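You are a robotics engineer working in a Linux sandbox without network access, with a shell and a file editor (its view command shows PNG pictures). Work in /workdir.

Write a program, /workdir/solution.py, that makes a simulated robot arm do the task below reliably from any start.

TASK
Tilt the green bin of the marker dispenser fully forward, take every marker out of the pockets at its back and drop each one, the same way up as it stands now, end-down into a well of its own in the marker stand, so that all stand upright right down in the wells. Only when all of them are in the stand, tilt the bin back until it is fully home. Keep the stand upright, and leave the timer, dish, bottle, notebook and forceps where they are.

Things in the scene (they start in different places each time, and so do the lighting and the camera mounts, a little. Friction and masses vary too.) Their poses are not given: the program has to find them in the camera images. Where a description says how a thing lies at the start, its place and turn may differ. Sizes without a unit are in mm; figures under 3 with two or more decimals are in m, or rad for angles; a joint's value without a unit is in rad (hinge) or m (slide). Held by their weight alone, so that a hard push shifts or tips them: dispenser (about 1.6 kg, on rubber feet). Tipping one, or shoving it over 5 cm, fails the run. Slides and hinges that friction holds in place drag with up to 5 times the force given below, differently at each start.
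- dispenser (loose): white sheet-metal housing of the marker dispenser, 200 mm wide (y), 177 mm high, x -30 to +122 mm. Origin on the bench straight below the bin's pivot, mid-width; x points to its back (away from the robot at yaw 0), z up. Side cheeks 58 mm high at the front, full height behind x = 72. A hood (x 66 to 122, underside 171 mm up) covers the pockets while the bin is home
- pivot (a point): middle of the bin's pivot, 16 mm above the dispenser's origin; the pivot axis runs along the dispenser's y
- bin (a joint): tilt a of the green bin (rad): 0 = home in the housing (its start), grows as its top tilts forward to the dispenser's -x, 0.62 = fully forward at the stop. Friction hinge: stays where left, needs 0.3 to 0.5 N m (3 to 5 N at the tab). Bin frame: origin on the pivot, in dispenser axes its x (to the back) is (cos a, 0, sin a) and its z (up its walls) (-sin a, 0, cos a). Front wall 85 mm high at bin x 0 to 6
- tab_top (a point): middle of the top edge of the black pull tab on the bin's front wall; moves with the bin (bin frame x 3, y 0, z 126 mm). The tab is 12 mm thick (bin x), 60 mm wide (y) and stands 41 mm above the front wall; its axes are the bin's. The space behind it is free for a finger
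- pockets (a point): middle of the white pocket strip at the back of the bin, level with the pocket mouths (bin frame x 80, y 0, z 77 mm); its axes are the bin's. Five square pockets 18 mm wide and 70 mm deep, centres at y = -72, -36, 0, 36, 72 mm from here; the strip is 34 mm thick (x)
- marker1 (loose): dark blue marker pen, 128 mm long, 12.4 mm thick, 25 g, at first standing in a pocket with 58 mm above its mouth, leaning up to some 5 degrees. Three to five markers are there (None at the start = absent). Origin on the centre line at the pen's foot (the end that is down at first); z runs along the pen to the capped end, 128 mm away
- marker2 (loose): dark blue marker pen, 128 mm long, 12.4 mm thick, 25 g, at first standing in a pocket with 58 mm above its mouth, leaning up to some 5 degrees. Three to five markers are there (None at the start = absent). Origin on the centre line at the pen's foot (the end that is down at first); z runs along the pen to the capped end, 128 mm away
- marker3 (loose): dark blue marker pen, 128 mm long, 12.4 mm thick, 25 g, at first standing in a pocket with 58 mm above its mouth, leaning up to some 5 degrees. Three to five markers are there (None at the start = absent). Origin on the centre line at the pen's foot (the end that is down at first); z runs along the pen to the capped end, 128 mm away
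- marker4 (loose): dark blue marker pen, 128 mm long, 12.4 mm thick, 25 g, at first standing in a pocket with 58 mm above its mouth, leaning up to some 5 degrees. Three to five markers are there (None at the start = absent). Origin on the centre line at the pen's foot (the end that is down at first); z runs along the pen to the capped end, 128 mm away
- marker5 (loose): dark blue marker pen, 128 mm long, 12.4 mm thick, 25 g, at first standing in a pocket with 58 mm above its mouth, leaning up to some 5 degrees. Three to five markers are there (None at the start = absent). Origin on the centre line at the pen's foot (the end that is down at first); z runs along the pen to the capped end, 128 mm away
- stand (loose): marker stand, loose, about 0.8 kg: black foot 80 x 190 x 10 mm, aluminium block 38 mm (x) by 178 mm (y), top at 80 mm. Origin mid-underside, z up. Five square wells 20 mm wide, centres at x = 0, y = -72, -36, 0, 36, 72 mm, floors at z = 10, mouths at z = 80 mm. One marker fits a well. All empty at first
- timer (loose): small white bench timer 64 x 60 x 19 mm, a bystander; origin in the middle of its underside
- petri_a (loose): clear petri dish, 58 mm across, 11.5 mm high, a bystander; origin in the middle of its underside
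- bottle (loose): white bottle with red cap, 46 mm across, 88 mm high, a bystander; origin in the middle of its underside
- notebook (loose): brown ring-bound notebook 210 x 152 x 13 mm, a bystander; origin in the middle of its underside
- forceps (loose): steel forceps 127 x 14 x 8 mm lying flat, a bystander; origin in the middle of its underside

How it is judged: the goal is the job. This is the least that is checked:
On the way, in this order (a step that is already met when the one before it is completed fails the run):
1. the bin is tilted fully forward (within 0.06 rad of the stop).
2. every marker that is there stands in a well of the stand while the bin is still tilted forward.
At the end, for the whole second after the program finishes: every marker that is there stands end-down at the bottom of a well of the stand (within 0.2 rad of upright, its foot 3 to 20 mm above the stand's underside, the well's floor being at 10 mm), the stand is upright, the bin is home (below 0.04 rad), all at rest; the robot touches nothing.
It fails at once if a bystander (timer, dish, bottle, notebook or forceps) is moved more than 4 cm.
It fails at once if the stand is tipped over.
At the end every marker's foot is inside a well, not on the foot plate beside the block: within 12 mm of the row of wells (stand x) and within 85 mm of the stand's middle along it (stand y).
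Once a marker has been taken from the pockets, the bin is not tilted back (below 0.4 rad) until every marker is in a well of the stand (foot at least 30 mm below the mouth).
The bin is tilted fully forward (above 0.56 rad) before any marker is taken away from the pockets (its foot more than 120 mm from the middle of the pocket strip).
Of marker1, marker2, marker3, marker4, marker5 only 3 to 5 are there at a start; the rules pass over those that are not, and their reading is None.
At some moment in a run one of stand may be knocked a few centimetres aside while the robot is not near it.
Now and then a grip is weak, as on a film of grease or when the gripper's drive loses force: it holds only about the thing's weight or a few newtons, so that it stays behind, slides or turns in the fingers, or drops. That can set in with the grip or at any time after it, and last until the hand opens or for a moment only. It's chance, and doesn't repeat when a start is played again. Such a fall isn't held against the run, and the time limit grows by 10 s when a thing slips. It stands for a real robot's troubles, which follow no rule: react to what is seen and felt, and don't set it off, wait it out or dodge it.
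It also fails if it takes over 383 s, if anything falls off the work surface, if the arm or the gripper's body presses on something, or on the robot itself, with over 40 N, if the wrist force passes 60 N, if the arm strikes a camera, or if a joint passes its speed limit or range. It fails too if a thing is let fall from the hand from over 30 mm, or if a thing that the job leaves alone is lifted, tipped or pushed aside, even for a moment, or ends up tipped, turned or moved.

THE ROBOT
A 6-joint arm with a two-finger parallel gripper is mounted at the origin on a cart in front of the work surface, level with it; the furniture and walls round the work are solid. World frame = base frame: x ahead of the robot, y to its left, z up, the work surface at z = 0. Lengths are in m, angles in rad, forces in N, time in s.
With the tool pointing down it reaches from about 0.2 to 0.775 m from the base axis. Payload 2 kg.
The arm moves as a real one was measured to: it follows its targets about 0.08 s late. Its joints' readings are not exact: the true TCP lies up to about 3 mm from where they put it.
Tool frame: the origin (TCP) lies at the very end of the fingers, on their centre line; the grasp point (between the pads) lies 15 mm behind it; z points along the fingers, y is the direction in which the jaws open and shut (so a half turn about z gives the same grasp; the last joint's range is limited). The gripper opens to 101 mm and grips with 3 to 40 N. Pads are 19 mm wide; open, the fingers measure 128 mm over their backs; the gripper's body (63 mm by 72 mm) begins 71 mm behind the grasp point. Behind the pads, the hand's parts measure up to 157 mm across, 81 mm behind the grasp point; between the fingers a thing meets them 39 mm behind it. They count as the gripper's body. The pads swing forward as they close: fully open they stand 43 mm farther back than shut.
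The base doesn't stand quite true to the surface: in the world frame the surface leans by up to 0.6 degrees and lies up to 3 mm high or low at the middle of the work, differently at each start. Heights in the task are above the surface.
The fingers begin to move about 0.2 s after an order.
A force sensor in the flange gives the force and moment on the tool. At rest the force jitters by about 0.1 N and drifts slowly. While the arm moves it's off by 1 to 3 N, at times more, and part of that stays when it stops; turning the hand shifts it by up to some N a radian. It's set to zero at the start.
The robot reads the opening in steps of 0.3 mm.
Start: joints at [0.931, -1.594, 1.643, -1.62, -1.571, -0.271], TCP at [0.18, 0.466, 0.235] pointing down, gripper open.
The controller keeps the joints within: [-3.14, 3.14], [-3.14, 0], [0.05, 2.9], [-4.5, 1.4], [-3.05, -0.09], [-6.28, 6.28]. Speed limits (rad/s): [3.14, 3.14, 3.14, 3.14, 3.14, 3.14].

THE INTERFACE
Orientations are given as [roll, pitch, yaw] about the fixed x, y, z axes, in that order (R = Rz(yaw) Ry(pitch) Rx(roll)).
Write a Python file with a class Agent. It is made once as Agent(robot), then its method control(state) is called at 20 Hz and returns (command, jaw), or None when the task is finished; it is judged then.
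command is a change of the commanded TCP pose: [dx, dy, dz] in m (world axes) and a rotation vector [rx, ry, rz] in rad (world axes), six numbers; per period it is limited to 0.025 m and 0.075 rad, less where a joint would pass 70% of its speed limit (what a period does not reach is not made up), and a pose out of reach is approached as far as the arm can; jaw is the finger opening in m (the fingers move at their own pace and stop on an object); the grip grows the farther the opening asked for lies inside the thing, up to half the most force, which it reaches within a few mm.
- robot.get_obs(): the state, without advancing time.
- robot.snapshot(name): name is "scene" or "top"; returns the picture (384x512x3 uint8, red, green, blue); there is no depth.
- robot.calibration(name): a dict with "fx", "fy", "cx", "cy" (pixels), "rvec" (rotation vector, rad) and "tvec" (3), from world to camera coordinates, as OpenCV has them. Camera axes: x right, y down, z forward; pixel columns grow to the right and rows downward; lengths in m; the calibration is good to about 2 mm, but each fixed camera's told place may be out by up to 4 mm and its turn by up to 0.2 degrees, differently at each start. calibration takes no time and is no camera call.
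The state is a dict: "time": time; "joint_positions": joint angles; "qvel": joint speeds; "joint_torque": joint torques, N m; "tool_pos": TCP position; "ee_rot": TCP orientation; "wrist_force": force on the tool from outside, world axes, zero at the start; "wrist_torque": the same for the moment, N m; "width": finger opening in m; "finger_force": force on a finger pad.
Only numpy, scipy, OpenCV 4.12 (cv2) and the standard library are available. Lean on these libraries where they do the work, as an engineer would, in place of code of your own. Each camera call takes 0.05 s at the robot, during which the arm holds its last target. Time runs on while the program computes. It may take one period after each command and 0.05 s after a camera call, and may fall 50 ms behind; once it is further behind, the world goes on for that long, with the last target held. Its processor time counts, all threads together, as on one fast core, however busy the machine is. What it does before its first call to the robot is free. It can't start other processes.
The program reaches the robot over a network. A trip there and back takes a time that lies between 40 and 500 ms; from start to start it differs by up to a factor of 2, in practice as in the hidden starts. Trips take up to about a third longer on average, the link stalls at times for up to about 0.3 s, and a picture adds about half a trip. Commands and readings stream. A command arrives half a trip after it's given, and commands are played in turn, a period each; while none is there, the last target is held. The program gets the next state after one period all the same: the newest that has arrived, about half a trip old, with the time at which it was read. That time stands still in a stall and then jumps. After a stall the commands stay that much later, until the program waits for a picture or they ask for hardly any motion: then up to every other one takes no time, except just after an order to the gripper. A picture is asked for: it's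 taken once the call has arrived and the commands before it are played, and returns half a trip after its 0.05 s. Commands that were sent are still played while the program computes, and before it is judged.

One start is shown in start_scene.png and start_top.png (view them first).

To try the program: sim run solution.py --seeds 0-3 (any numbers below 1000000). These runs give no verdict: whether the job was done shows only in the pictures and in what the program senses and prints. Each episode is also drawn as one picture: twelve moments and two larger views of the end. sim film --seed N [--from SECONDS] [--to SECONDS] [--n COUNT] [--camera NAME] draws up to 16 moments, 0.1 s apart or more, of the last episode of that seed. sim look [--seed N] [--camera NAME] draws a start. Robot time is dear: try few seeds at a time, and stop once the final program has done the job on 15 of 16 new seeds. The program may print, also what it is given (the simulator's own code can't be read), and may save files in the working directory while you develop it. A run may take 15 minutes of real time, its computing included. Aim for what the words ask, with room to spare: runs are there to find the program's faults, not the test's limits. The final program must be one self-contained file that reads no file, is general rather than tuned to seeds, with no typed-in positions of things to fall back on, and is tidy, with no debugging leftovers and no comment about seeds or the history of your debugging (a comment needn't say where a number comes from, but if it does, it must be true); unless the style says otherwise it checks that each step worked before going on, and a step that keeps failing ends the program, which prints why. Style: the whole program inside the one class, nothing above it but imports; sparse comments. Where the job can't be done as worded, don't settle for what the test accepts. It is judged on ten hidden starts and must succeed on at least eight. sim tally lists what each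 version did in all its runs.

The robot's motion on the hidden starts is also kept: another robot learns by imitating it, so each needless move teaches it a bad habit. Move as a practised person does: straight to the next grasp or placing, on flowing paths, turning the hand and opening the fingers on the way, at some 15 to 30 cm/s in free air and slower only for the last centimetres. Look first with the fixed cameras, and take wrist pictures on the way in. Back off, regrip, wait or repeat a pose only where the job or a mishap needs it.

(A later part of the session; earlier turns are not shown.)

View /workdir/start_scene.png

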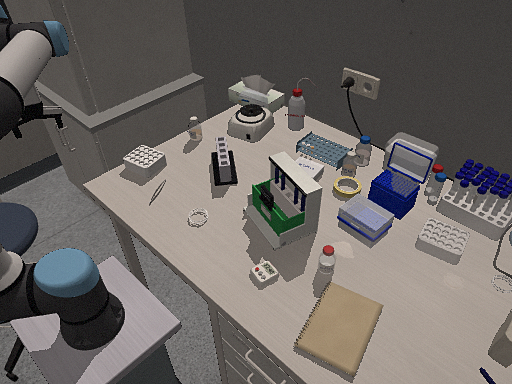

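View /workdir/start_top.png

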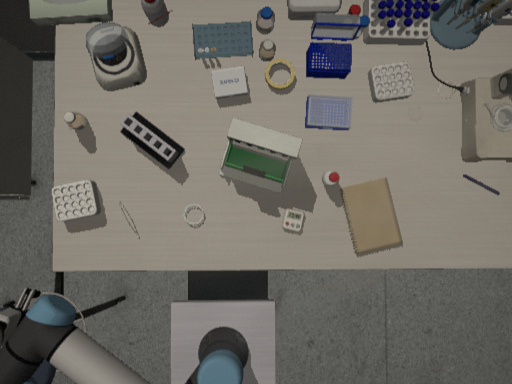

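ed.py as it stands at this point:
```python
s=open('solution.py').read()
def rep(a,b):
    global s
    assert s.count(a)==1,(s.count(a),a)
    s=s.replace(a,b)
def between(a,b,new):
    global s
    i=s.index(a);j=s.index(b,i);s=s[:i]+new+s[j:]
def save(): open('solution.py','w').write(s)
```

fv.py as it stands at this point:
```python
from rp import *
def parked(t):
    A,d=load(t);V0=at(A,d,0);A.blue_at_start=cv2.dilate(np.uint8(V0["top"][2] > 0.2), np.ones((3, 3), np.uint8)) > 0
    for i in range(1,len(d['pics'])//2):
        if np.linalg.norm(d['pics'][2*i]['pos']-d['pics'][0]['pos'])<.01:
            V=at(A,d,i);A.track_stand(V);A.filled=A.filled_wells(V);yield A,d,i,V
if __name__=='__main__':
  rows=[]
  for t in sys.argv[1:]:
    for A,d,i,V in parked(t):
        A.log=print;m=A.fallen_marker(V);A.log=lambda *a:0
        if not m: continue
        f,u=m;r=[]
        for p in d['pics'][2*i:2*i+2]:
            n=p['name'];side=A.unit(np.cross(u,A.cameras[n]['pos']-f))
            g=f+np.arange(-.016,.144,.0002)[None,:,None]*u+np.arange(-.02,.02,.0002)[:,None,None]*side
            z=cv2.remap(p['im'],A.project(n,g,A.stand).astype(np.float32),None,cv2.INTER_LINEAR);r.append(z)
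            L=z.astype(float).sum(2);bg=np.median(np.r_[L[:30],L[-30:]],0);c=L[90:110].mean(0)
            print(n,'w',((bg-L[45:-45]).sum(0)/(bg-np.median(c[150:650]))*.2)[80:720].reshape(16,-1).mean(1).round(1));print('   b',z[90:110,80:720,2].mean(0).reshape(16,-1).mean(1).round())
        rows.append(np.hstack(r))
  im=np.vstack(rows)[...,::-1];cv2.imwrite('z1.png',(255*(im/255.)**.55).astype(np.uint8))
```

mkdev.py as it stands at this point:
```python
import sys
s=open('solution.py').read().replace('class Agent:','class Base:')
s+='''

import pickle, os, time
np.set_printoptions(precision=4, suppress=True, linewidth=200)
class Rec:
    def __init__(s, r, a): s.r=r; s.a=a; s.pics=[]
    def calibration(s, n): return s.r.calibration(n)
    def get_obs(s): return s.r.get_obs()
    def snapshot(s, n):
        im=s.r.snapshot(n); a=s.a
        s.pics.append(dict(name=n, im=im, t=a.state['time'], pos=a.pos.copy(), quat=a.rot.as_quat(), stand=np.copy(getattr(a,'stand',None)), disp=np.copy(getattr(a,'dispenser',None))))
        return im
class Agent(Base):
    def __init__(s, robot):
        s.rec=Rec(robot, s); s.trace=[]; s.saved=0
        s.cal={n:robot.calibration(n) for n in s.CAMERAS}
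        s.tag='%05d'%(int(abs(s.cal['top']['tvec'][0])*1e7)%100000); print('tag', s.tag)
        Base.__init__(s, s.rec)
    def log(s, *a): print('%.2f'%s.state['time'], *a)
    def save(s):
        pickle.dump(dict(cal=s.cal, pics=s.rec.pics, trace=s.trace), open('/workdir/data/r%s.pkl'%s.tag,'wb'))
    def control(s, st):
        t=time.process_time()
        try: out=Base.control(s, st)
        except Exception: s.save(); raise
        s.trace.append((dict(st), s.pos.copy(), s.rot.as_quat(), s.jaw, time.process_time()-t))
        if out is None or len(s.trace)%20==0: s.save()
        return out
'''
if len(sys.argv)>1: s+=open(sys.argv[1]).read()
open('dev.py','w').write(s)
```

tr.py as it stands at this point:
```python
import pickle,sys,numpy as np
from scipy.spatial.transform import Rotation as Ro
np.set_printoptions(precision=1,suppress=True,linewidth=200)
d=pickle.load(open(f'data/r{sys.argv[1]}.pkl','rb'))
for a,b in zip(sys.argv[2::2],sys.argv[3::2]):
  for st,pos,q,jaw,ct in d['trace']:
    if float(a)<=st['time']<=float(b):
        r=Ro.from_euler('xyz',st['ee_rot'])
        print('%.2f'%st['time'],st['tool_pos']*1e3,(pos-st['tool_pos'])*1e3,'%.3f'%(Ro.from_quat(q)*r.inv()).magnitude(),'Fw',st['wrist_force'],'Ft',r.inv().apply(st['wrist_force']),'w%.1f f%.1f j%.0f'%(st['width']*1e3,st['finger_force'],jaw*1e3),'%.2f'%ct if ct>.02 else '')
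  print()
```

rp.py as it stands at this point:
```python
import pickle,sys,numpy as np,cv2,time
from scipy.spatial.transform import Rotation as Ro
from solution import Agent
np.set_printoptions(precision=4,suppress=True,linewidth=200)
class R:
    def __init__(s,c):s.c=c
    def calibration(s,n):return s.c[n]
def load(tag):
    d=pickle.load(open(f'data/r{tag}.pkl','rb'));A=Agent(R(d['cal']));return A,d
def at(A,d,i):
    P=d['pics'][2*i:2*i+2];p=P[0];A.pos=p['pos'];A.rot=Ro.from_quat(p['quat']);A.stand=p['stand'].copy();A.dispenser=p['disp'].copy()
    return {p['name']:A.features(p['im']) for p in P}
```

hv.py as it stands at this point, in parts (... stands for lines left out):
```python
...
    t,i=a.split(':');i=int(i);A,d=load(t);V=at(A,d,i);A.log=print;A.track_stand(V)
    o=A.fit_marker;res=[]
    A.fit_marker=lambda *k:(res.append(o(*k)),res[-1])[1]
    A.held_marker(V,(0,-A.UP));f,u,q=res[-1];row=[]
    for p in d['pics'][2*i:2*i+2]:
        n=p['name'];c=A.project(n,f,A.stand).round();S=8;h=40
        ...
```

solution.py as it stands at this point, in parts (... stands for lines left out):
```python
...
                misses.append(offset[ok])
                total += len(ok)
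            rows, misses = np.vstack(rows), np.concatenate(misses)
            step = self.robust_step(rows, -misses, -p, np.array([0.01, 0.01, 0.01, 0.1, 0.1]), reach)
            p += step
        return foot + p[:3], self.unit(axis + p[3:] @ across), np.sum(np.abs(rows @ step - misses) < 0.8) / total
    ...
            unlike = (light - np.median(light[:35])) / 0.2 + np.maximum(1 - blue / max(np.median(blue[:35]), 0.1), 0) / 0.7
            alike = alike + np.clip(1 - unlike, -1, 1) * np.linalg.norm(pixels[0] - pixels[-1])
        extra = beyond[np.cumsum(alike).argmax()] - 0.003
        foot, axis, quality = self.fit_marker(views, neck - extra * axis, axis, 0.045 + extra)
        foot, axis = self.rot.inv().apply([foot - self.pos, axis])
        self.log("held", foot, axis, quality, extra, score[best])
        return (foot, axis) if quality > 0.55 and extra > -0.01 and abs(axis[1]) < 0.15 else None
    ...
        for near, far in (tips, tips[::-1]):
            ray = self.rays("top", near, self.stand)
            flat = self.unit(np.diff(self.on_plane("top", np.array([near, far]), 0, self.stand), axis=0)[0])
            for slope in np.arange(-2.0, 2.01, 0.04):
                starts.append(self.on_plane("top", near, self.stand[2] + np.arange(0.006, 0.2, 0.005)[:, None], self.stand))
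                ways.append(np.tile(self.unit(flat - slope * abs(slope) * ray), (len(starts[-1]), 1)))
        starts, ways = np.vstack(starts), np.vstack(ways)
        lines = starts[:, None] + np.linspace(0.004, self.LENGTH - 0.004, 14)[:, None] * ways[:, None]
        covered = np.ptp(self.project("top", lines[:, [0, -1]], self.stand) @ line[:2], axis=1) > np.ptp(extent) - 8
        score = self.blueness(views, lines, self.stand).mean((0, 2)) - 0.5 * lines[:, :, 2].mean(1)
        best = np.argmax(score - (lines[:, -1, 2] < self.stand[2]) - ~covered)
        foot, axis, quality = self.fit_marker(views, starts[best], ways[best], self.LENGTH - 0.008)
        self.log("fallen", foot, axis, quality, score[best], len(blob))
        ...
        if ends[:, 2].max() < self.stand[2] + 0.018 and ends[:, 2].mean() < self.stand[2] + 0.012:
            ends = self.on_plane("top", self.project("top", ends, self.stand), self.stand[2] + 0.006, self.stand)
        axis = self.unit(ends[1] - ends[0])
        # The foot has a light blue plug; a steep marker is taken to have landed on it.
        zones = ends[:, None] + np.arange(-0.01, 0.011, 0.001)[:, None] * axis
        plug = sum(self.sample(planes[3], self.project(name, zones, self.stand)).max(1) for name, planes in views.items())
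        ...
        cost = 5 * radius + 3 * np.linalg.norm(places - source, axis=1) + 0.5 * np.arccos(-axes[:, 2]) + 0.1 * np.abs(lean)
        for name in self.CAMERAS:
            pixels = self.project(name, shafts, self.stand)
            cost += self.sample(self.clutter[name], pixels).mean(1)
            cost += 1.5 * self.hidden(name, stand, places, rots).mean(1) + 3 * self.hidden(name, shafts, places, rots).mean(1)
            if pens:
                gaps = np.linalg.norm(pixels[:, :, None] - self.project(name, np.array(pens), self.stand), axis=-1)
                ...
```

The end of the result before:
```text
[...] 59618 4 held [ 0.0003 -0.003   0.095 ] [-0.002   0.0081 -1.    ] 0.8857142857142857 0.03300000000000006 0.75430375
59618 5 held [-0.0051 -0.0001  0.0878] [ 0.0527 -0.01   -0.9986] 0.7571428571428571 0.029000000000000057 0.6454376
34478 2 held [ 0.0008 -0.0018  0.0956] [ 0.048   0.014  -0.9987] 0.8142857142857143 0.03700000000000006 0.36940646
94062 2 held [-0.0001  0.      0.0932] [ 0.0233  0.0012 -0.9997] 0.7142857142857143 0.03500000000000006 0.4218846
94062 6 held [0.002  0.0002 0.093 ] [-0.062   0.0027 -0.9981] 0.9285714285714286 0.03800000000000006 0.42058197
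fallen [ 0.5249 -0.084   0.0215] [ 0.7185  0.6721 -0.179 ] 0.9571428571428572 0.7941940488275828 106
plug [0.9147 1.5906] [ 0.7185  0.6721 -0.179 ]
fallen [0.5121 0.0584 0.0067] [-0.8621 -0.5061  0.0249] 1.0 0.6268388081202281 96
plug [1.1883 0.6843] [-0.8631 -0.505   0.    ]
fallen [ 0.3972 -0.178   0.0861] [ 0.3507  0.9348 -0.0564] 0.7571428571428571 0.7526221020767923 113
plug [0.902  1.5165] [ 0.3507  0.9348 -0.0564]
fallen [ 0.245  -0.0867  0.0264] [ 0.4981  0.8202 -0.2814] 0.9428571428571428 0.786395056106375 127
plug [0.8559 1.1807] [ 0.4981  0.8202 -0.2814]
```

```bash
cd /workdir; python3 - <<'E'
from ed import *
rep('''        foot, axis, quality = self.fit_marker(views, neck - extra * axis, axis, 0.045 + extra)
''','''        foot, known = neck - extra * axis, self.rot.apply(expected[1])
        if np.linalg.norm(axis - known) < 0.1:
            foot, axis = foot + 0.035 * (axis - known), known
        foot, axis, quality = self.fit_marker(views, foot, axis, 0.045 + extra)
''')
rep("np.array([0.01, 0.01, 0.01, 0.1, 0.1])","np.array([0.01, 0.01, 0.01, 0.05, 0.05])")
rep('''            cost += self.sample(self.clutter[name], pixels).mean(1)
''','''            before_stand = self.cast(name, pixels.reshape(-1, 2), self.stand_model, self.stand)[1] != self.BENCH
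            cost += np.mean(self.sample(self.clutter[name], pixels) + 0.5 * before_stand.reshape(len(cost), -1), 1)
''')
between('''        best = np.argmax(score - (lines''','''        # The foot has a light''','''        level = np.abs(ways[:, 2]) < 0.01
        on_bench = level & (starts[:, 2] < self.stand[2] + 0.007)
        best = np.argmax(score + 0.03 * level + 0.08 * on_bench - (lines[:, -1, 2] < self.stand[2]) - ~covered)
        foot, axis, quality = self.fit_marker(views, starts[best], ways[best], self.LENGTH - 0.008)
        self.log("fallen", foot, axis, quality, score[best], len(blob), level[best], on_bench[best])
        if level[best]:
            pixels = self.project("top", np.array([foot, foot + 0.1 * axis]), self.stand)
            foot, ahead = self.on_plane("top", pixels, starts[best, 2], self.stand)
            axis = self.unit(ahead - foot)
        ends = np.array([foot, foot + self.LENGTH * axis])
''')
rep("np.arange(-2.0, 2.01, 0.04):","np.arange(-2.0, 2.01, 0.1):")
rep("flat - slope * abs(slope) * ray","flat - np.sinh(1.2 * slope) / 2 * ray")
rep("np.arange(-2.0, 2.01, 0.1):","np.arange(-2.0, 2.01, 0.08):")
save()
E
sed -i 's/A.held_marker(V,(0,-A.UP))/A.held_marker(V,(0,-A.UP))/' ft.py; python3 fv.py 59618 34478 94062 | grep -e fallen -e plug
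cat > probe.py <<'E'
_ins=Agent.insert
def insert(s,well,hold,rot):
    yield from s.move([s.at_well(well,hold,rot,.155,.2),s.at_well(well,hold,rot,.095,.15)])
    yield from s.wait(3)
    V=yield from s.look()
    f=s.pos+s.rot.apply(hold[0]);u=s.rot.apply(hold[1])
    g,w,q=s.fit_marker({'scene':V['scene']},f,u,.06)
    v=s.unit(f-s.cameras['scene']['pos']);side=s.unit(np.cross(v,s.UP));up=np.cross(side,v)
    s.log('PROBE side %.1f up %.1f lean %.3f q %.2f'%(1e3*(g-f)@side,1e3*(g-f)@up,(w-u)@side,q))
    at=s.at_well
    s.at_well=lambda w,h,r,z,v:at(w,h,r,min(z,.095),v)
    r=yield from _ins(s,well,hold,rot)
    del s.at_well
    return r
Agent.insert=insert
E
python3 mkdev.py probe.py; time sim run dev.py --seeds 8-11 | grep -v -e well -e ' stand ' -e grip
```

```text
fallen [ 0.5249 -0.0844  0.0046] [0.7275 0.6861 0.0038] 1.0 0.7783771211599502 106 True True
plug [0.964  1.7572] [0.7276 0.686  0.    ]
fallen [ 0.4016 -0.0061  0.0083] [0.8649 0.502  0.0009] 1.0 0.6221222947521047 96 True True
plug [0.7023 1.1892] [0.8648 0.5021 0.    ]
fallen [ 0.398  -0.1794  0.0813] [ 0.3389  0.9408 -0.0031] 0.8142857142857143 0.7489828298944649 113 True False
plug [0.8955 1.4667] [0.3389 0.9408 0.    ]
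fallen [ 0.2429 -0.0875  0.0081] [ 0.5374  0.8433 -0.01  ] 0.9857142857142858 0.7809571844340302 127 True True
plug [0.8945 1.7846] [0.5384 0.8427 0.    ]
seed 8: ran (45.65 s, 0.39 s of it while the program computed)
  peaks (forces smoothed over 0.04 s; joint_speed as a share of its limit): {'wrist_N': 27.6, 'joint_speed': 0.5}
  printed:
    tag 81841
    0.00 start [ 0.4967 -0.0782  0.0001 -0.3189  0.      0.2259  0.719   0.4138 -0.4415] 0.7486515641855448
    6.03 pull True [0.  0.  6.  8.9 8.8 7.8 6.9 6.2 5.9 5.9 5.7 5.7 5.5 5.5 5.4] -0.006867574276623354
    7.60 disp [ 0.4892 -0.0762  0.0001 -0.3152  0.6291  0.2255  0.738   0.4259 -0.4547] 0.7138461538461538
    7.60 {0: np.float64(-0.07272893037043741), 1: np.float64(-0.0365182394995482), 2: np.float64(-0.00022308760204576327)}
    11.41 held [-0.0006 -0.0002  0.094 ] [ 0.0023  0.0116 -0.9999] 0.9285714285714286 0.03700000000000006 0.30881637
    13.41 PROBE side 0.0 up 0.7 lean -0.006 q 1.00
    14.75 insert False 0.05944564359802146 [ 0.  -0.3 -0.2  0.   0.4 -0.1 -0.2  0.2  0.6  0.8 -0.1  0.3  0.1 -0.9]
    14.75 ff 11.967846304178238 0.011644000000000002
    20.79 held [-0.0085  0.0072  0.1052] [ 0.0432 -0.036  -0.9984] 0.8571428571428571 0.041000000000000064 0.4226635
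    22.71 PROBE side 0.3 up 2.7 lean -0.002 q 1.00
    23.61 insert True 0.012627806693000038 [ 0.  -0.2  0.1  0.  -0.2 -0.3 -0.8 -0.2  0.2 26.3]
    23.61 ff 13.069401383399963 0.011928000000000001
    25.73 held [-0.0128  0.0007  0.0726] [ 0.147   0.0069 -0.9891] 1.0 0.01000000000000004 0.5872766
    27.77 PROBE side 2.8 up -0.6 lean -0.013 q 1.00
    29.16 insert False 0.061987919781100395 [ 0.   0.4  0.3  0.6  0.6 -0.1 -0.2  3.  -0.1  0.6  0.2  0.9  0.8 -0.5]
    29.16 ff 10.990581661462784 0.011644000000000002
    34.88 held [-0.0005 -0.0005  0.092 ] [ 0.005   0.0198 -0.9998] 0.9428571428571428 0.032000000000000056 0.30710697
    37.23 PROBE side 0.1 up -2.0 lean 0.003 q 0.89
    38.65 insert False 0.06231675235609914 [ 0.   0.   0.2  0.3 -0.2 -0.7 -0.4 -0.6  0.3  0.4 -0.3 -0.1 -0.9 -0.7]
    38.65 ff 11.979616284370422 0.011644000000000002
    41.33 disp [ 0.4892 -0.0762  0.0001 -0.3156  0.6281  0.2248  0.7538  0.4379 -0.4661] 0.7244488977955912
    41.33 stock [2, 3] {}
    44.23 disp [ 0.4892 -0.0762  0.0001 -0.3161  0.628   0.2251  0.7658  0.4461 -0.4745] 0.7181544633901705
    Stopped: a fallen marker cannot be found or reached
seed 9: ran (49.64 s, 0.17 s of it while the program computed)
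  peaks (forces smoothed over 0.04 s; joint_speed as a share of its limit): {'wrist_N': 26.69, 'joint_speed': 0.56}
  printed:
    tag 20199
    0.00 start [ 0.5805  0.1873  0.0005 -0.2987  0.     -0.3    -0.6293 -1.5381  0.2144] 0.7883771929824561
    5.08 pull True [0.  0.  0.  5.8 8.3 8.6 7.5 6.6 5.9 5.7 5.6 5.5 5.4 5.3 5.2] -0.005345848863011326
    6.58 disp [ 0.5774  0.1885  0.0005 -0.2997  0.6305 -0.3056 -0.6315 -1.5377  0.2281] 0.7307692307692307
    6.58 {0: np.float64(-0.07241627422128756), 1: np.float64(-0.03641353780199922), 3: np.float64(0.035703178779947845), 4: np.float64(0.07075004876472075)}
    10.22 held [ 0.0025 -0.0034  0.0955] [ 0.0269  0.014  -0.9995] 0.8285714285714286 0.03500000000000006 0.67826855
    12.03 PROBE side 0.3 up 1.2 lean 0.008 q 0.89
    13.47 insert False 0.05705548734824367 [ 0.  -0.2 -0.1  0.5  0.6  1.1  0.3 -0.3  0.7  0.6  0.9  0.4  0.4 -0.1]
    13.47 ff 12.0505490899086 0.011644000000000002
    18.75 held [ 0.0033 -0.0027  0.0948] [-0.0033  0.0071 -1.    ] 0.8857142857142857 0.032000000000000056 0.6860683
    20.67 PROBE side -0.3 up 2.4 lean 0.015 q 0.54
    22.07 insert False 0.057054856914403804 [ 0.  -0.2  0.   0.  -0.3 -0.6 -0.1 -0.2  0.4 -0.   0.9  0.4  0.5  0.6]
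    22.07 ff 12.05290675163269 0.011644000000000002
    27.87 held [ 0.0049 -0.0029  0.0946] [-0.0027  0.0085 -1.    ] 0.9714285714285714 0.029000000000000057 0.7961876
    29.84 PROBE side -0.3 up -0.7 lean 0.011 q 0.54
    31.23 insert False 0.06255166698166839 [ 0.   0.2 -0.2 -0.   0.4 -0.8  0.5 -0.6 -0.1  0.3  0.3  0.3 -0.9 -0.4]
    31.23 ff 12.063818871974945 0.011644000000000002
    37.27 held [ 0.0056 -0.0012  0.0942] [-0.0027  0.0146 -0.9999] 0.9571428571428572 0.030000000000000058 0.7794875
    39.23 PROBE side -0.9 up -0.7 lean 0.011 q 0.57
    40.63 insert False 0.0627562153992849 [ 0.  -0.   0.  -0.2  0.2 -0.6 -0.2 -0.2  0.5  0.8  0.1 -0.2  0.  -1.1]
    40.63 ff 11.783781945705414 0.011644000000000002
    43.22 disp [ 0.5774  0.1884  0.0004 -0.2983  0.6325 -0.3093 -0.6341 -1.5383  0.2391] 0.7153361344537815
    43.22 stock [1, 2, 3, 4] {}
    44.72 touch -0.001108142994247521
    46.92 push -0.022500355907204006 [ 9.5  9.2  9.7  9.4  9.8  9.7 10.   9.5  9.6  8.9  9.3  9.6  9.2  9.5  9. ]
    48.23 disp [ 0.5788  0.1878  0.0004 -0.2931  0.011  -0.3095 -0.643  -1.5478  0.2529] 0.793778801843318
seed 10: ran (49.38 s, 0.18 s of it while the program computed)
  peaks (forces smoothed over 0.04 s; joint_speed as a share of its limit): {'wrist_N': 28.46, 'joint_speed': 0.57}
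  printed:
    tag 99417
    0.00 start [ 0.5814 -0.0767  0.0004 -0.1399  0.     -0.5088  0.1693 -0.0316 -1.1803] 0.9085841694537347
    5.86 pull True [0.  0.  0.  0.  0.  6.9 9.5 8.3 7.2 6.5 5.5 5.7 5.6 5.5 5.4] -0.0012000882387963655
    7.44 disp [ 0.58   -0.0766  0.0004 -0.1402  0.6299 -0.5143  0.1847 -0.0171 -1.1916] 0.9080459770114943
    7.44 {0: np.float64(-0.0727255840662242), 1: np.float64(-0.03691619398142167), 3: np.float64(0.03566697380000043)}
    11.42 held [-0.0145 -0.0035  0.0172] [ 0.4937  0.0148 -0.8695] 0.5 -0.038000000000000006 0.21499892
    13.88 held [ 0.0055 -0.0056  0.0971] [-0.0225  0.0186 -0.9996] 0.9428571428571428 0.03500000000000006 0.23999253
    15.68 PROBE side 0.8 up -0.3 lean 0.002 q 1.00
    17.10 insert False 0.061976184286173824 [ 0.  -0.1 -0.2  0.9  1.1  0.4 -0.1  0.4  0.6  1.   1.6  0.5 -0.  -0.9]
    17.10 ff 11.86254769563675 0.011644000000000002
    22.87 held [-0.0169 -0.0045  0.0203] [ 0.3896  0.0126 -0.9209] 0.4857142857142857 -0.038000000000000006 0.21955995
    25.27 held [ 0.0065 -0.006   0.0975] [-0.0206  0.0126 -0.9997] 0.9285714285714286 0.03600000000000006 0.264909
    27.18 PROBE side 0.7 up -0.7 lean 0.012 q 1.00
    28.58 insert False 0.06123338845443166 [ 0.   0.  -0.1  0.4  0.6  0.6  0.6 -0.   0.5 -0.3  0.5 -0.3 -0.6 -0.4]
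    28.58 ff 11.865774393081665 0.011644000000000002
    35.62 held [-0.0165 -0.0046  0.02  ] [ 0.3971  0.0086 -0.9177] 0.5 -0.038000000000000006 0.2101237
    37.10 held [ 0.0054 -0.0051  0.0958] [-0.0085  0.0128 -0.9999] 0.9142857142857143 0.03500000000000006 0.25865936
    38.89 PROBE side 0.7 up -1.7 lean 0.005 q 1.00
    40.32 insert False 0.0619193684000862 [ 0.   0.2  0.1  0.4 -0.3 -0.3 -0.3  0.3 -0.3  0.2  0.5  0.5  0.7 -0. ]
    40.32 ff 11.862905770540237 0.011644000000000002
    42.98 disp [ 0.5801 -0.0766  0.0004 -0.1402  0.6292 -0.5172  0.1948 -0.0084 -1.2006] 0.922300706357215
    42.98 stock [2, 3, 4] {}
    44.43 touch -0.002105930778028755
    46.58 push -0.030573137197551725 [8.2 8.1 7.9 8.1 7.8 8.3 7.6 7.1 7.1 7.  7.1 7.3 7.  7.2 6.6]
    47.96 disp [ 0.582  -0.0766  0.0004 -0.1458  0.0082 -0.5205  0.1921 -0.0098 -1.1961] 0.9220338983050848
seed 11: ran (66.76 s, 0.58 s of it while the program computed)
  peaks (forces smoothed over 0.04 s; joint_speed as a share of its limit): {'wrist_N': 25.98, 'joint_speed': 0.5}
  printed:
    tag 56241
    0.00 start [ 0.5404  0.0954 -0.0057  0.0518  0.      0.0974  0.2448  0.1857 -0.1929] 0.9497267759562842
    4.94 pull True [0.  0.  0.  0.  0.  6.3 8.3 7.8 6.2 5.9 5.7 5.6 5.2 5.1 5.1] 0.002952955759430925
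    6.59 disp [ 0.5375  0.0955 -0.0057  0.0516  0.635   0.1013  0.2481  0.1826 -0.2012] 0.916583912611718
    6.59 {0: np.float64(-0.07218896843486093), 1: np.float64(-0.035967267512709074), 2: np.float64(0.00027796614879685986), 3: np.float64(0.03629979268984336), 4: np.float64(0.07179305153034818)}
    10.45 held [-0.0005 -0.0015  0.0945] [-0.007  -0.0026 -1.    ] 0.9714285714285714 0.03500000000000006 0.7191709
    12.34 PROBE side 0.3 up -0.6 lean -0.006 q 1.00
    13.73 insert False 0.058856153877864595 [ 0.  -0.1  0.3  0.3 -0.1 -0.  -0.5  0.5  0.8  0.9 -0.1 -0.2  0.1 -0.5]
    13.73 ff 11.923993527889252 0.011644000000000002
    19.43 held [ 0.0014 -0.0014  0.0968] [-0.005  -0.0065 -1.    ] 0.9857142857142858 0.03300000000000006 0.79698867
    21.56 PROBE side 1.3 up -1.2 lean -0.008 q 0.97
    22.94 insert False 0.05885032237030538 [ 0.   0.   0.1  0.1  0.1 -0.4 -0.3 -0.4 -0.9 -1.6  0.4 -0.5 -0.7 -1.1]
    22.94 ff 11.898591220378876 0.011644000000000002
    28.10 disp [ 0.5375  0.0955 -0.0057  0.0518  0.6375  0.1053  0.2423  0.1723 -0.1995] 0.9184726522187823
    28.10 stock [3, 4] {2: np.float64(0.0005338481722187317), 3: np.float64(0.036704550764728096), 4: np.float64(0.07229650944423364)}
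    31.57 held [-0.0004 -0.0019  0.0955] [-0.006  -0.0047 -1.    ] 0.9428571428571428 0.03500000000000006 0.8
    33.45 PROBE side 1.0 up -1.6 lean 0.000 q 0.94
    34.86 insert False 0.06123531023688843 [ 0.  -0.1 -0.2  0.1  0.4 -0.1 -0.6 -0.2 -0.2  0.7  0.8  0.3 -0.5 -0.4]
    34.86 ff 11.766018122434616 0.011644000000000002
    40.08 held [-0.0016 -0.0009  0.0951] [-0.0151 -0.0166 -0.9997] 0.9571428571428572 0.03600000000000006 0.73017323
    42.09 PROBE side 0.4 up -1.7 lean 0.005 q 0.91
    43.48 insert False 0.0615432790476331 [ 0.  -0.   0.2  0.3  0.1 -0.1 -0.3  0.2  0.9  0.5  0.1 -0.6 -0.  -1.1]
    43.48 ff 11.74530878663063 0.011644000000000002
    48.91 held [-0.0003 -0.0015  0.0958] [ 0.0081 -0.0098 -0.9999] 0.9142857142857143 0.03500000000000006 0.787578
    50.93 PROBE side 0.4 up -1.7 lean 0.003 q 1.00
    52.35 insert False 0.06153869225978033 [ 0.   0.  -0.2  0.3  0.3  0.2  0.3  0.6  0.7  0.4  0.3  0.1 -0.3 -0.3]
    52.35 ff 11.699089189292522 0.011644000000000002
    54.80 disp [ 0.5376  0.0954 -0.0057  0.0525  0.6378  0.1095  0.2375  0.1627 -0.1989] 0.9278350515463918
    54.80 stock [1, 2, 3, 4] {}
    57.82 disp [ 0.5376  0.0953 -0.0057  0.0524  0.6305  0.1063  0.2416  0.1662 -0.1981] 0.9234404536862004
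    57.82 fallen [ 0.4721 -0.0722  0.0113] [ 0.9692 -0.2436 -0.037 ] 0.9571428571428572 0.7283817485735543 127 True True
    57.82 plug [1.3334 0.7675] [ 0.9699 -0.2437  0.    ]
    64.73 fallen touch [ 0.     -0.     -0.0011]
seed 8 drawn, picture: /workdir/pics/film_27_8.png
seed 9 drawn, picture: /workdir/pics/film_27_9.png
seed 10 drawn, picture: /workdir/pics/film_27_10.png
seed 11 drawn, picture: /workdir/pics/film_27_11.png
4 run

real	2m38.311s
user	0m0.033s
sys	0m0.008s
```

View /workdir/pics/film_27_8.png

View /workdir/pics/film_27_11.png

```bash
cd /workdir; python3 hv.py 99417:2 81841:3 81841:5; python3 tr.py 81841 18 24.2 | awk 'NR%3==0';  python3 tr.py 56241 63.8 66; python3 - <<'E'
from rp import *
for t,i in(('81841',10),('56241',13)):
    A,d=load(t);print(len(d['pics'])//2);V=at(A,d,min(i,len(d['pics'])//2-1));A.log=print;A.track_stand(V);A.filled_wells(V)
E
```

View /workdir/z1.png

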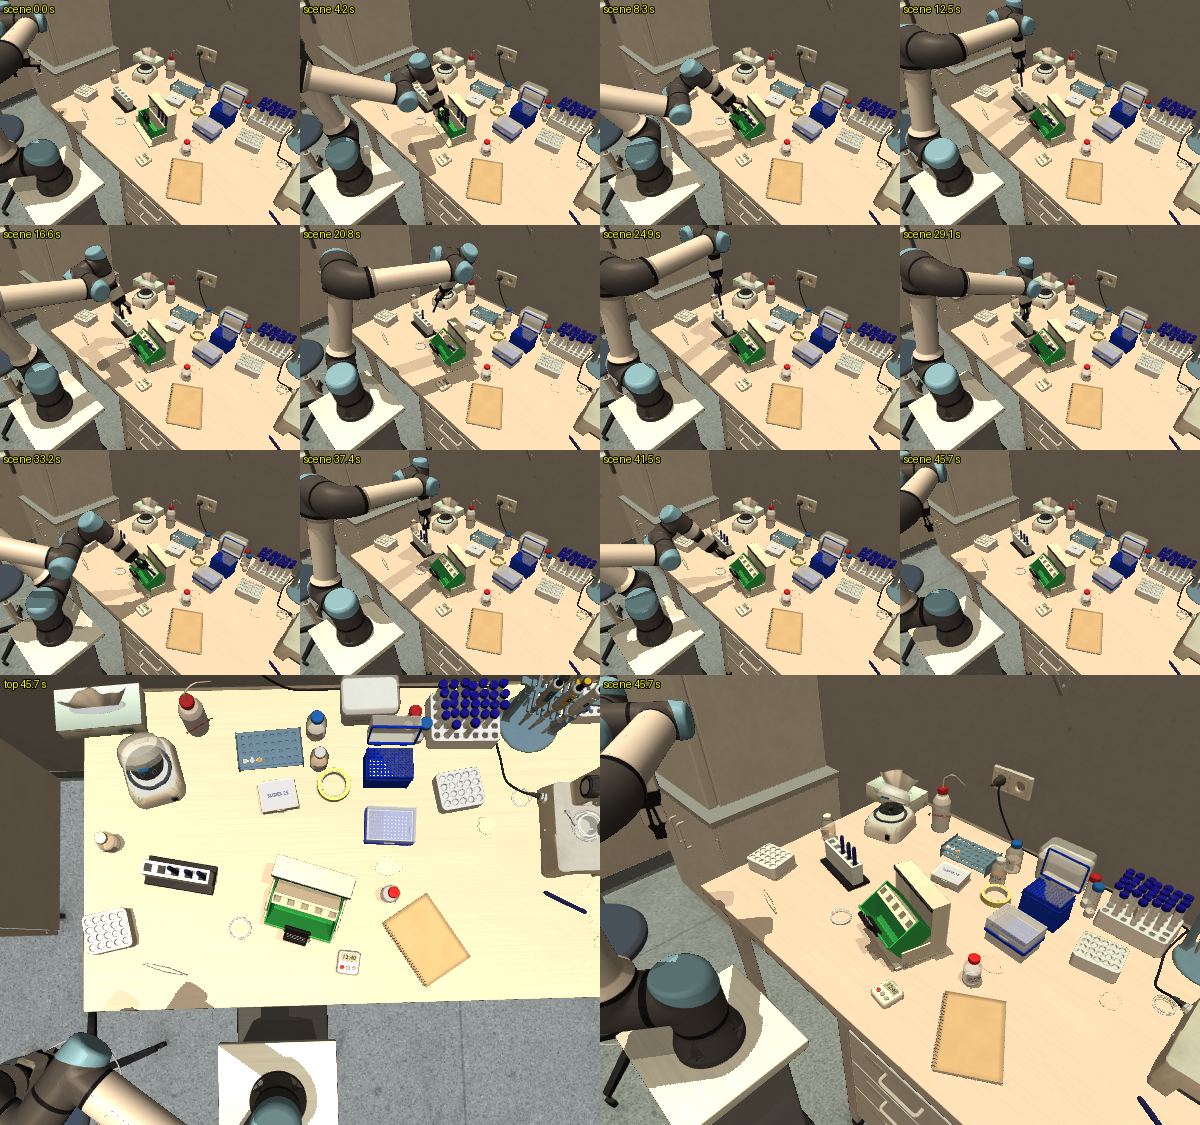

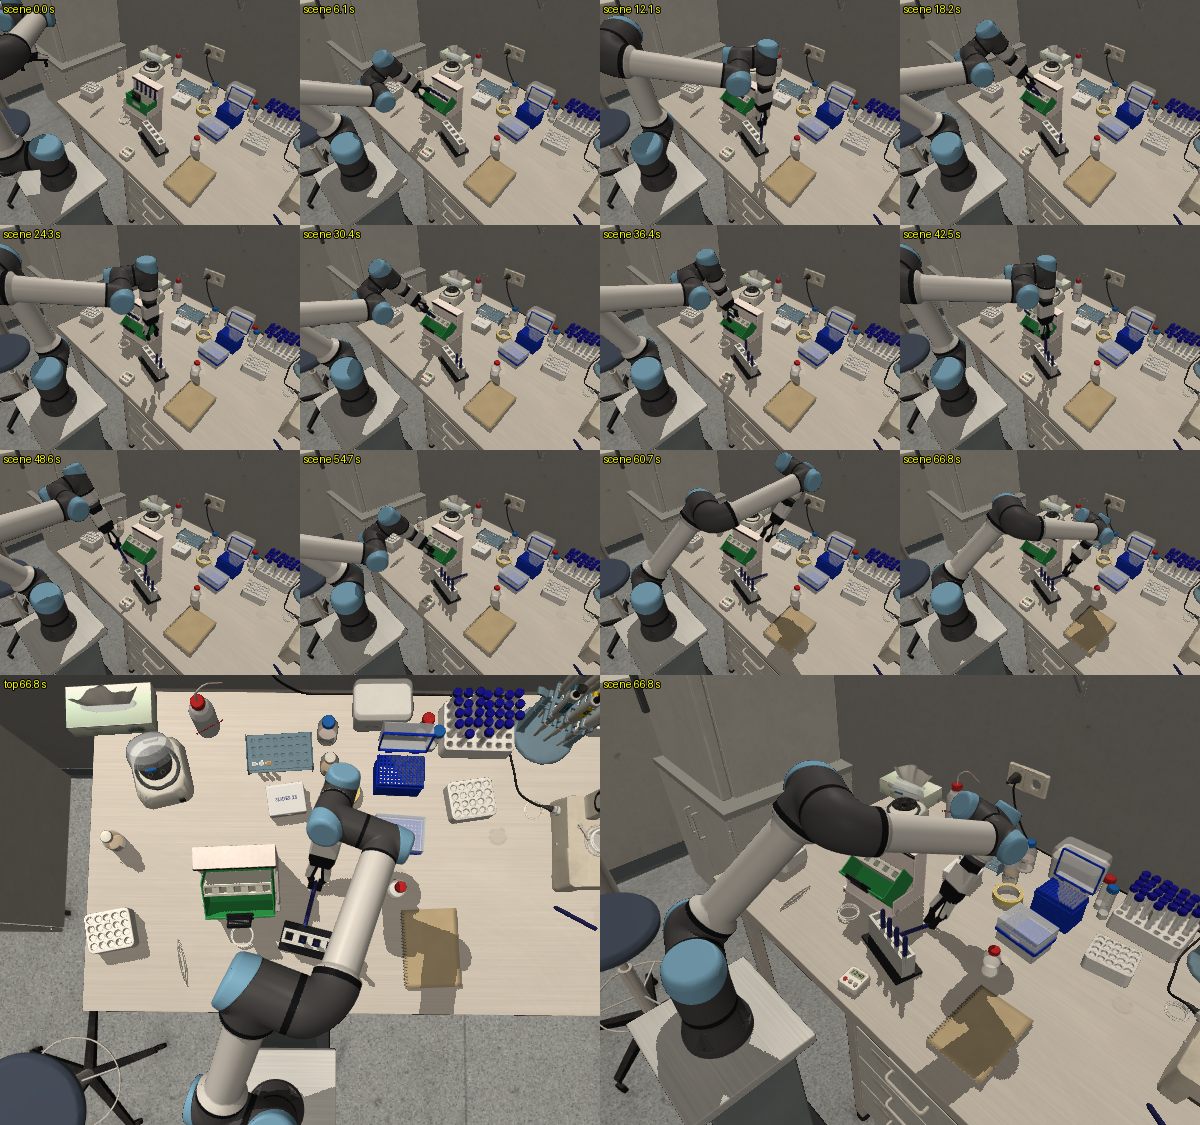

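```text
stand [ 0.5216  0.1745 -0.0005  1.9891  0.      0.5226  1.0124 -0.2389 -0.9739] 0.9665226781857451 1
18.10 [ 481.2 -112.1  148.2] [-0.5  0.2  0.6] 0.000 Fw [-7.6  3.1  5.1] Ft [ 0.6 -3.6 -8.9] w11.6 f16.5 j0 
18.25 [ 481.2 -112.   148.1] [-6.3  2.1  9.1] 0.000 Fw [-0.7  0.6 -0.7] Ft [ 0.3 -1.1  0. ] w11.4 f17.9 j0 
18.40 [ 481.1 -112.   148.1] [-20.6   6.7  30.1] 0.000 Fw [ 0.1  0.7 -1.6] Ft [ 0.7 -1.   1.2] w11.6 f13.5 j0 
18.56 [ 478.3 -111.1  151.7] [-36.1  11.7  53. ] 0.001 Fw [ 0.5  0.1 -1.6] Ft [ 0.2 -0.6  1.6] w11.6 f13.4 j0 
18.70 [ 469.  -108.   165.3] [-45.1  14.7  66.2] 0.001 Fw [ 0.6  0.2 -2.1] Ft [ 0.4 -0.8  2. ] w11.6 f13.4 j0 
18.85 [ 452.5 -102.7  189.8] [-44.4  16.5  66.9] 0.007 Fw [ 0.6  0.7 -1.2] Ft [ 0.9 -0.4  1.1] w11.6 f13.4 j0 
19.01 [433.2 -96.5 218.2] [-15.9  27.9  48.5] 0.087 Fw [-0.3  1.  -0.3] Ft [ 0.9 -0.7 -0.1] w11.6 f13.4 j0 
19.15 [416.2 -90.7 243.3] [31.6 48.9 20.6] 0.226 Fw [-1.   0.4 -1.3] Ft [ 0.  -1.6  0.4] w11.6 f13.4 j0 
19.31 [409.9 -78.8 264. ] [69.6 64.2 -3.7] 0.333 Fw [-1.8  0.4 -0.6] Ft [-0.2 -1.9 -0.5] w11.6 f13.4 j0 
19.45 [430.5 -57.  266.5] [80.8 69.7 -9.9] 0.367 Fw [-1.4  0.6  0.4] Ft [ 0.2 -1.1 -1. ] w11.6 f13.4 j0 
19.60 [461.8 -29.8 262.8] [81.2 69.8 -9.8] 0.368 Fw [-1.1  2.1 -1.6] Ft [ 1.5 -2.2  1.1] w11.6 f13.4 j0 
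19.75 [493.6  -2.5 259. ] [81.1 69.8 -9.7] 0.368 Fw [-0.8  0.  -1.1] Ft [-0.4 -1.   0.7] w11.6 f13.4 j0 
19.88 [521.8  21.7 255.7] [78.6 67.6 -9.4] 0.356 Fw [ 0.1 -0.1 -0.7] Ft [-0.3  0.   0.6] w11.6 f13.4 j0 
20.06 [558.8  53.5 251.5] [47.7 41.1 -5.8] 0.216 Fw [-0.5  0.4 -1.1] Ft [-0.2 -0.6  1.1] w11.6 f13.4 j0 
20.20 [587.6  78.  248. ] [18.8 16.9 -2.3] 0.085 Fw [ 1.5 -1.1 -2.8] Ft [-2.   1.8  2.1] w11.6 f13.4 j0 0.07
20.94 [606.5  94.5 245.7] [-4.3 11.   1.9] 0.067 Fw [ 0.6 -0.4 -2.8] Ft [-1.7  1.   2.2] w11.6 f13.4 j0 
21.09 [605.7  96.3 245.7] [-13.6  35.1   6.3] 0.210 Fw [ 0.9 -1.8 -3.6] Ft [-3.2  1.5  2.2] w11.6 f13.4 j0 
21.23 [600.4 109.9 247.9] [-18.9  48.7   8.5] 0.293 Fw [ 1.5 -1.6 -1.1] Ft [-1.6  1.8  0.2] w11.6 f13.4 j0 
21.38 [590.7 134.1 252. ] [-16.   41.6  -1.3] 0.250 Fw [ 0.4 -1.4 -2.2] Ft [-1.9  0.8  1.6] w11.6 f13.4 j0 
21.53 [580.4 161.  256.1] [ -6.4  16.6 -26. ] 0.102 Fw [-0.2  0.7  0.6] Ft [ 0.7 -0.4 -0.5] w11.6 f13.4 j0 
21.68 [574.8 176.5 248.7] [ -0.8   1.1 -39.6] 0.013 Fw [0.4 2.4 1. ] Ft [ 2.5 -0.1 -0.9] w11.6 f13.4 j0 
21.84 [574.  177.9 226.5] [ -0.   -0.3 -26.3] 0.001 Fw [ 0.4  0.5 -0.3] Ft [0.6 0.3 0.3] w11.6 f13.4 j0 
21.98 [573.9 177.7 208.6] [ 0.1 -0.  -8.7] 0.001 Fw [ 0.9 -0.4 -1.2] Ft [-0.2  1.   1.1] w11.6 f13.4 j0 
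22.14 [573.9 177.6 200.1] [ 0.1  0.  -0.2] 0.001 Fw [ 0.5 -0.4 -0.3] Ft [-0.3  0.5  0.2] w11.6 f13.4 j0 
22.81 [574.  177.6 199.9] [ 0.   0.  -2.5] 0.000 Fw [ 0.8 -0.2  0.1] Ft [-0.   0.8 -0.2] w11.6 f13.4 j11 
22.96 [574.  177.6 199.6] [-0.  -0.  -9.3] 0.000 Fw [ 0.6 -0.4  0.6] Ft [-0.3  0.6 -0.6] w11.6 f13.4 j11 
23.09 [574.  177.6 196.3] [ -0.    0.  -12.1] 0.000 Fw [0.5 0.1 0.2] Ft [ 0.2  0.5 -0.2] w11.4 f18.7 j11 
23.26 [574.  177.6 188.9] [  0.    0.  -11.9] 0.000 Fw [ 0.8  0.  -0.1] Ft [0.2 0.8 0.1] w11.6 f11.8 j11 
23.40 [574.  177.6 183.2] [ -0.    0.  -19.3] 0.000 Fw [ 0.8 -0.   0.1] Ft [ 0.1  0.8 -0.1] w11.6 f11.8 j11 
23.53 [574.1 177.6 176.3] [ -0.1  -0.  -28.8] 0.000 Fw [ 0.3 -0.9  2.7] Ft [-0.7  0.3 -2.8] w11.6 f12.2 j11 
23.70 [575.4 178.4 163.7] [ -1.4  -0.8 -12. ] 0.007 Fw [-0.1  4.7 26.7] Ft [  5.9  -1.8 -26.4] w11.9 f13.3 j0 
23.84 [575.  178.5 150.9] [-1.  -0.9 19.1] 0.005 Fw [ 0.9  4.1 21.7] Ft [  5.2  -0.6 -21.5] w11.9 f12.3 j0 
24.00 [573.8 177.7 154.6] [ 0.2 -0.  37.9] 0.000 Fw [-0.  -1.  -1.8] Ft [-1.1  0.2  1.8] w11.4 f17.9 j0 
24.16 [574.  177.6 174.9] [ 0.   0.  40.1] 0.000 Fw [ 0.5 -0.9 -0.9] Ft [-0.8  0.7  0.8] w11.4 f17.9 j0 
63.84 [580.8 -99.5   3.6] [ 0.  -0.  -1.2] 0.000 Fw [0.7 1.  1.1] Ft [-0.2 -1.2 -1.2] w32.1 f0.0 j32 
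63.88 [580.8 -99.5   3.5] [ 0.  -0.  -1.4] 0.000 Fw [0.7 0.9 1.2] Ft [-0.3 -1.  -1.2] w32.1 f0.0 j32 
63.93 [580.8 -99.5   3.5] [-0.  -0.  -1.5] 0.000 Fw [0.6 0.8 1.4] Ft [-0.5 -1.  -1.3] w32.1 f0.0 j32 
63.99 [580.8 -99.5   3.3] [-0.  -0.  -1.6] 0.000 Fw [0.5 0.8 1.2] Ft [-0.5 -0.9 -1.2] w32.1 f0.0 j32 
64.03 [580.8 -99.5   3.2] [-0.  -0.  -1.6] 0.000 Fw [0.7 1.  0.9] Ft [-0.2 -1.1 -1. ] w32.1 f0.0 j32 
64.08 [580.8 -99.5   3. ] [-0.  -0.  -1.6] 0.000 Fw [0.4 0.9 1.1] Ft [-0.5 -1.  -1. ] w32.1 f0.0 j32 
64.13 [580.8 -99.5   2.8] [-0.  -0.  -1.6] 0.000 Fw [0.6 0.9 1. ] Ft [-0.3 -1.  -1.1] w32.1 f0.0 j32 
64.17 [580.8 -99.5   2.6] [ 0.  -0.  -1.7] 0.000 Fw [0.8 1.  1.7] Ft [-0.6 -1.1 -1.7] w32.1 f0.3 j32 
64.24 [580.8 -99.5   2.4] [ 0.   0.  -1.7] 0.000 Fw [0.5 0.8 3.8] Ft [-2.  -0.9 -3.2] w32.1 f1.4 j32 
64.27 [580.8 -99.5   2.4] [-0.   0.  -1.6] 0.000 Fw [0.6 0.8 4.9] Ft [-2.6 -0.9 -4.2] w32.1 f1.8 j32 
64.34 [580.8 -99.5   2.2] [-0.   0.  -1.2] 0.000 Fw [0.4 0.8 7.2] Ft [-4.  -0.9 -6. ] w32.1 f2.9 j32 
64.37 [580.8 -99.5   2.2] [-0.   0.  -0.6] 0.000 Fw [0.6 1.2 7.7] Ft [-4.2 -1.3 -6.5] w32.1 f3.3 j32 
64.43 [580.8 -99.5   2.1] [-0.   0.   0.3] 0.000 Fw [ 0.4  1.2 10.1] Ft [-5.8 -1.2 -8.3] w32.1 f4.5 j32 
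64.48 [580.8 -99.5   2. ] [-0.   0.   1.3] 0.000 Fw [ 0.5  1.5 11.7] Ft [-6.7 -1.5 -9.6] w32.1 f5.4 j32 
64.54 [580.8 -99.5   2. ] [-0.   0.   2.1] 0.000 Fw [ 0.3  1.6 13.8] Ft [ -8.   -1.6 -11.2] w32.1 f6.5 j32 
64.59 [580.8 -99.5   1.9] [-0.   0.   2.5] 0.001 Fw [ 0.3  1.4 15.6] Ft [ -9.1  -1.4 -12.7] w32.1 f7.4 j32 
64.64 [580.8 -99.5   2. ] [-0.   0.   2.7] 0.001 Fw [ 0.1  1.4 13.2] Ft [ -7.8  -1.4 -10.6] w32.1 f6.3 j32 
64.69 [580.8 -99.5   2.1] [ 0.  -0.   2.5] 0.000 Fw [-0.1  1.7  9.5] Ft [-5.9 -1.6 -7.5] w32.1 f4.2 j32 
64.73 [580.8 -99.5   2.4] [ 0.  -0.   2.3] 0.000 Fw [-0.6  1.4  5. ] Ft [-3.7 -1.2 -3.5] w32.1 f2.1 j0 
64.78 [580.8 -99.5   2.8] [-0.  -0.   1.9] 0.000 Fw [0.  1.2 0.9] Ft [-0.8 -1.2 -0.6] w32.1 f0.0 j0 
64.84 [580.8 -99.5   3.5] [-0.  -0.   1.2] 0.000 Fw [0.1 1.2 1. ] Ft [-0.8 -1.2 -0.7] w32.1 f0.0 j0 
64.89 [580.8 -99.5   4.1] [-0.   0.   0.6] 0.000 Fw [-0.2  0.7  0.6] Ft [-0.7 -0.6 -0.2] w32.1 f0.0 j0 
64.94 [580.8 -99.5   4.4] [-0.   0.   0.2] 0.000 Fw [0.2 1.  0.2] Ft [-0.1 -1.  -0.2] w32.1 f0.0 j0 
64.99 [580.8 -99.5   4.6] [-0.  0.  0.] 0.000 Fw [0.3 1.1 0.5] Ft [-0.3 -1.2 -0.4] w32.1 f0.0 j0 
65.04 [580.8 -99.5   4.7] [-0.  0. -0.] 0.000 Fw [0.4 1.  0.5] Ft [-0.2 -1.1 -0.5] w32.1 f0.0 j0 
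65.08 [580.8 -99.5   4.7] [-0.  0. -0.] 0.000 Fw [0.2 0.8 0.5] Ft [-0.3 -0.9 -0.4] w32.1 f0.0 j0 
65.13 [580.8 -99.5   4.7] [-0.  0. -0.] 0.000 Fw [0.3 0.7 0.2] Ft [-0.  -0.7 -0.2] w29.8 f0.0 j0 
65.19 [580.8 -99.5   4.7] [-0. -0.  0.] 0.000 Fw [0.2 0.8 0.5] Ft [-0.3 -0.8 -0.4] w22.7 f0.0 j0 
65.24 [580.8 -99.5   4.7] [-0. -0.  0.] 0.000 Fw [0.3 0.7 0.4] Ft [-0.1 -0.8 -0.4] w16.5 f0.0 j0 
65.29 [580.8 -99.5   4.7] [ 0.  0. -0.] 0.000 Fw [ 2.1 -0.1  6.4] Ft [-2.  -0.4 -6.4] w10.8 f19.1 j0 0.07

12
stand [ 0.6098  0.2506 -0.0001  2.9479  0.      0.1035  0.4849  0.317  -0.3145] 0.8364083640836408 1
well 0 [np.True_, np.True_] 0.0
well 1 [np.True_, np.True_] 0.0
well 2 [np.True_, np.True_] 0.31104597
well 3 [np.True_, np.True_] 0.30100742
well 4 [np.True_, np.True_] 0.2421459
15
stand [ 0.4285 -0.1019 -0.0027  2.9044  0.      0.5275  0.4851  0.2277  0.6023] 0.8360836083608361 1
well 0 [np.True_, np.True_] 0.0
well 1 [np.True_, np.True_] 0.8
well 2 [np.True_, np.True_] 0.8
well 3 [np.True_, np.True_] 0.8
well 4 [np.True_, np.True_] 0.8
Traceback (most recent call last):
  File "/workdir/hv.py", line 7, in <module>
    A.held_marker(V,(0,-A.UP));f,u,q=res[-1];row=[]
    ~~~~~~~~~~~~~^^^^^^^^^^^^^
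  File "/workdir/solution.py", line 384, in held_marker
    neck, axis, _ = self.fit_marker(views, starts[best] + 0.075 * ways[best], -ways[best], 0.045, end=False)
                    ~~~~~~~~~~~~~~~^^^^^^^^^^^^^^^^^^^^^^^^^^^^^^^^^^^^^^^^^^^^^^^^^^^^^^^^^^^^^^^^^^^^^^^^^
TypeError: <lambda>() got an unexpected keyword argument 'end'
```

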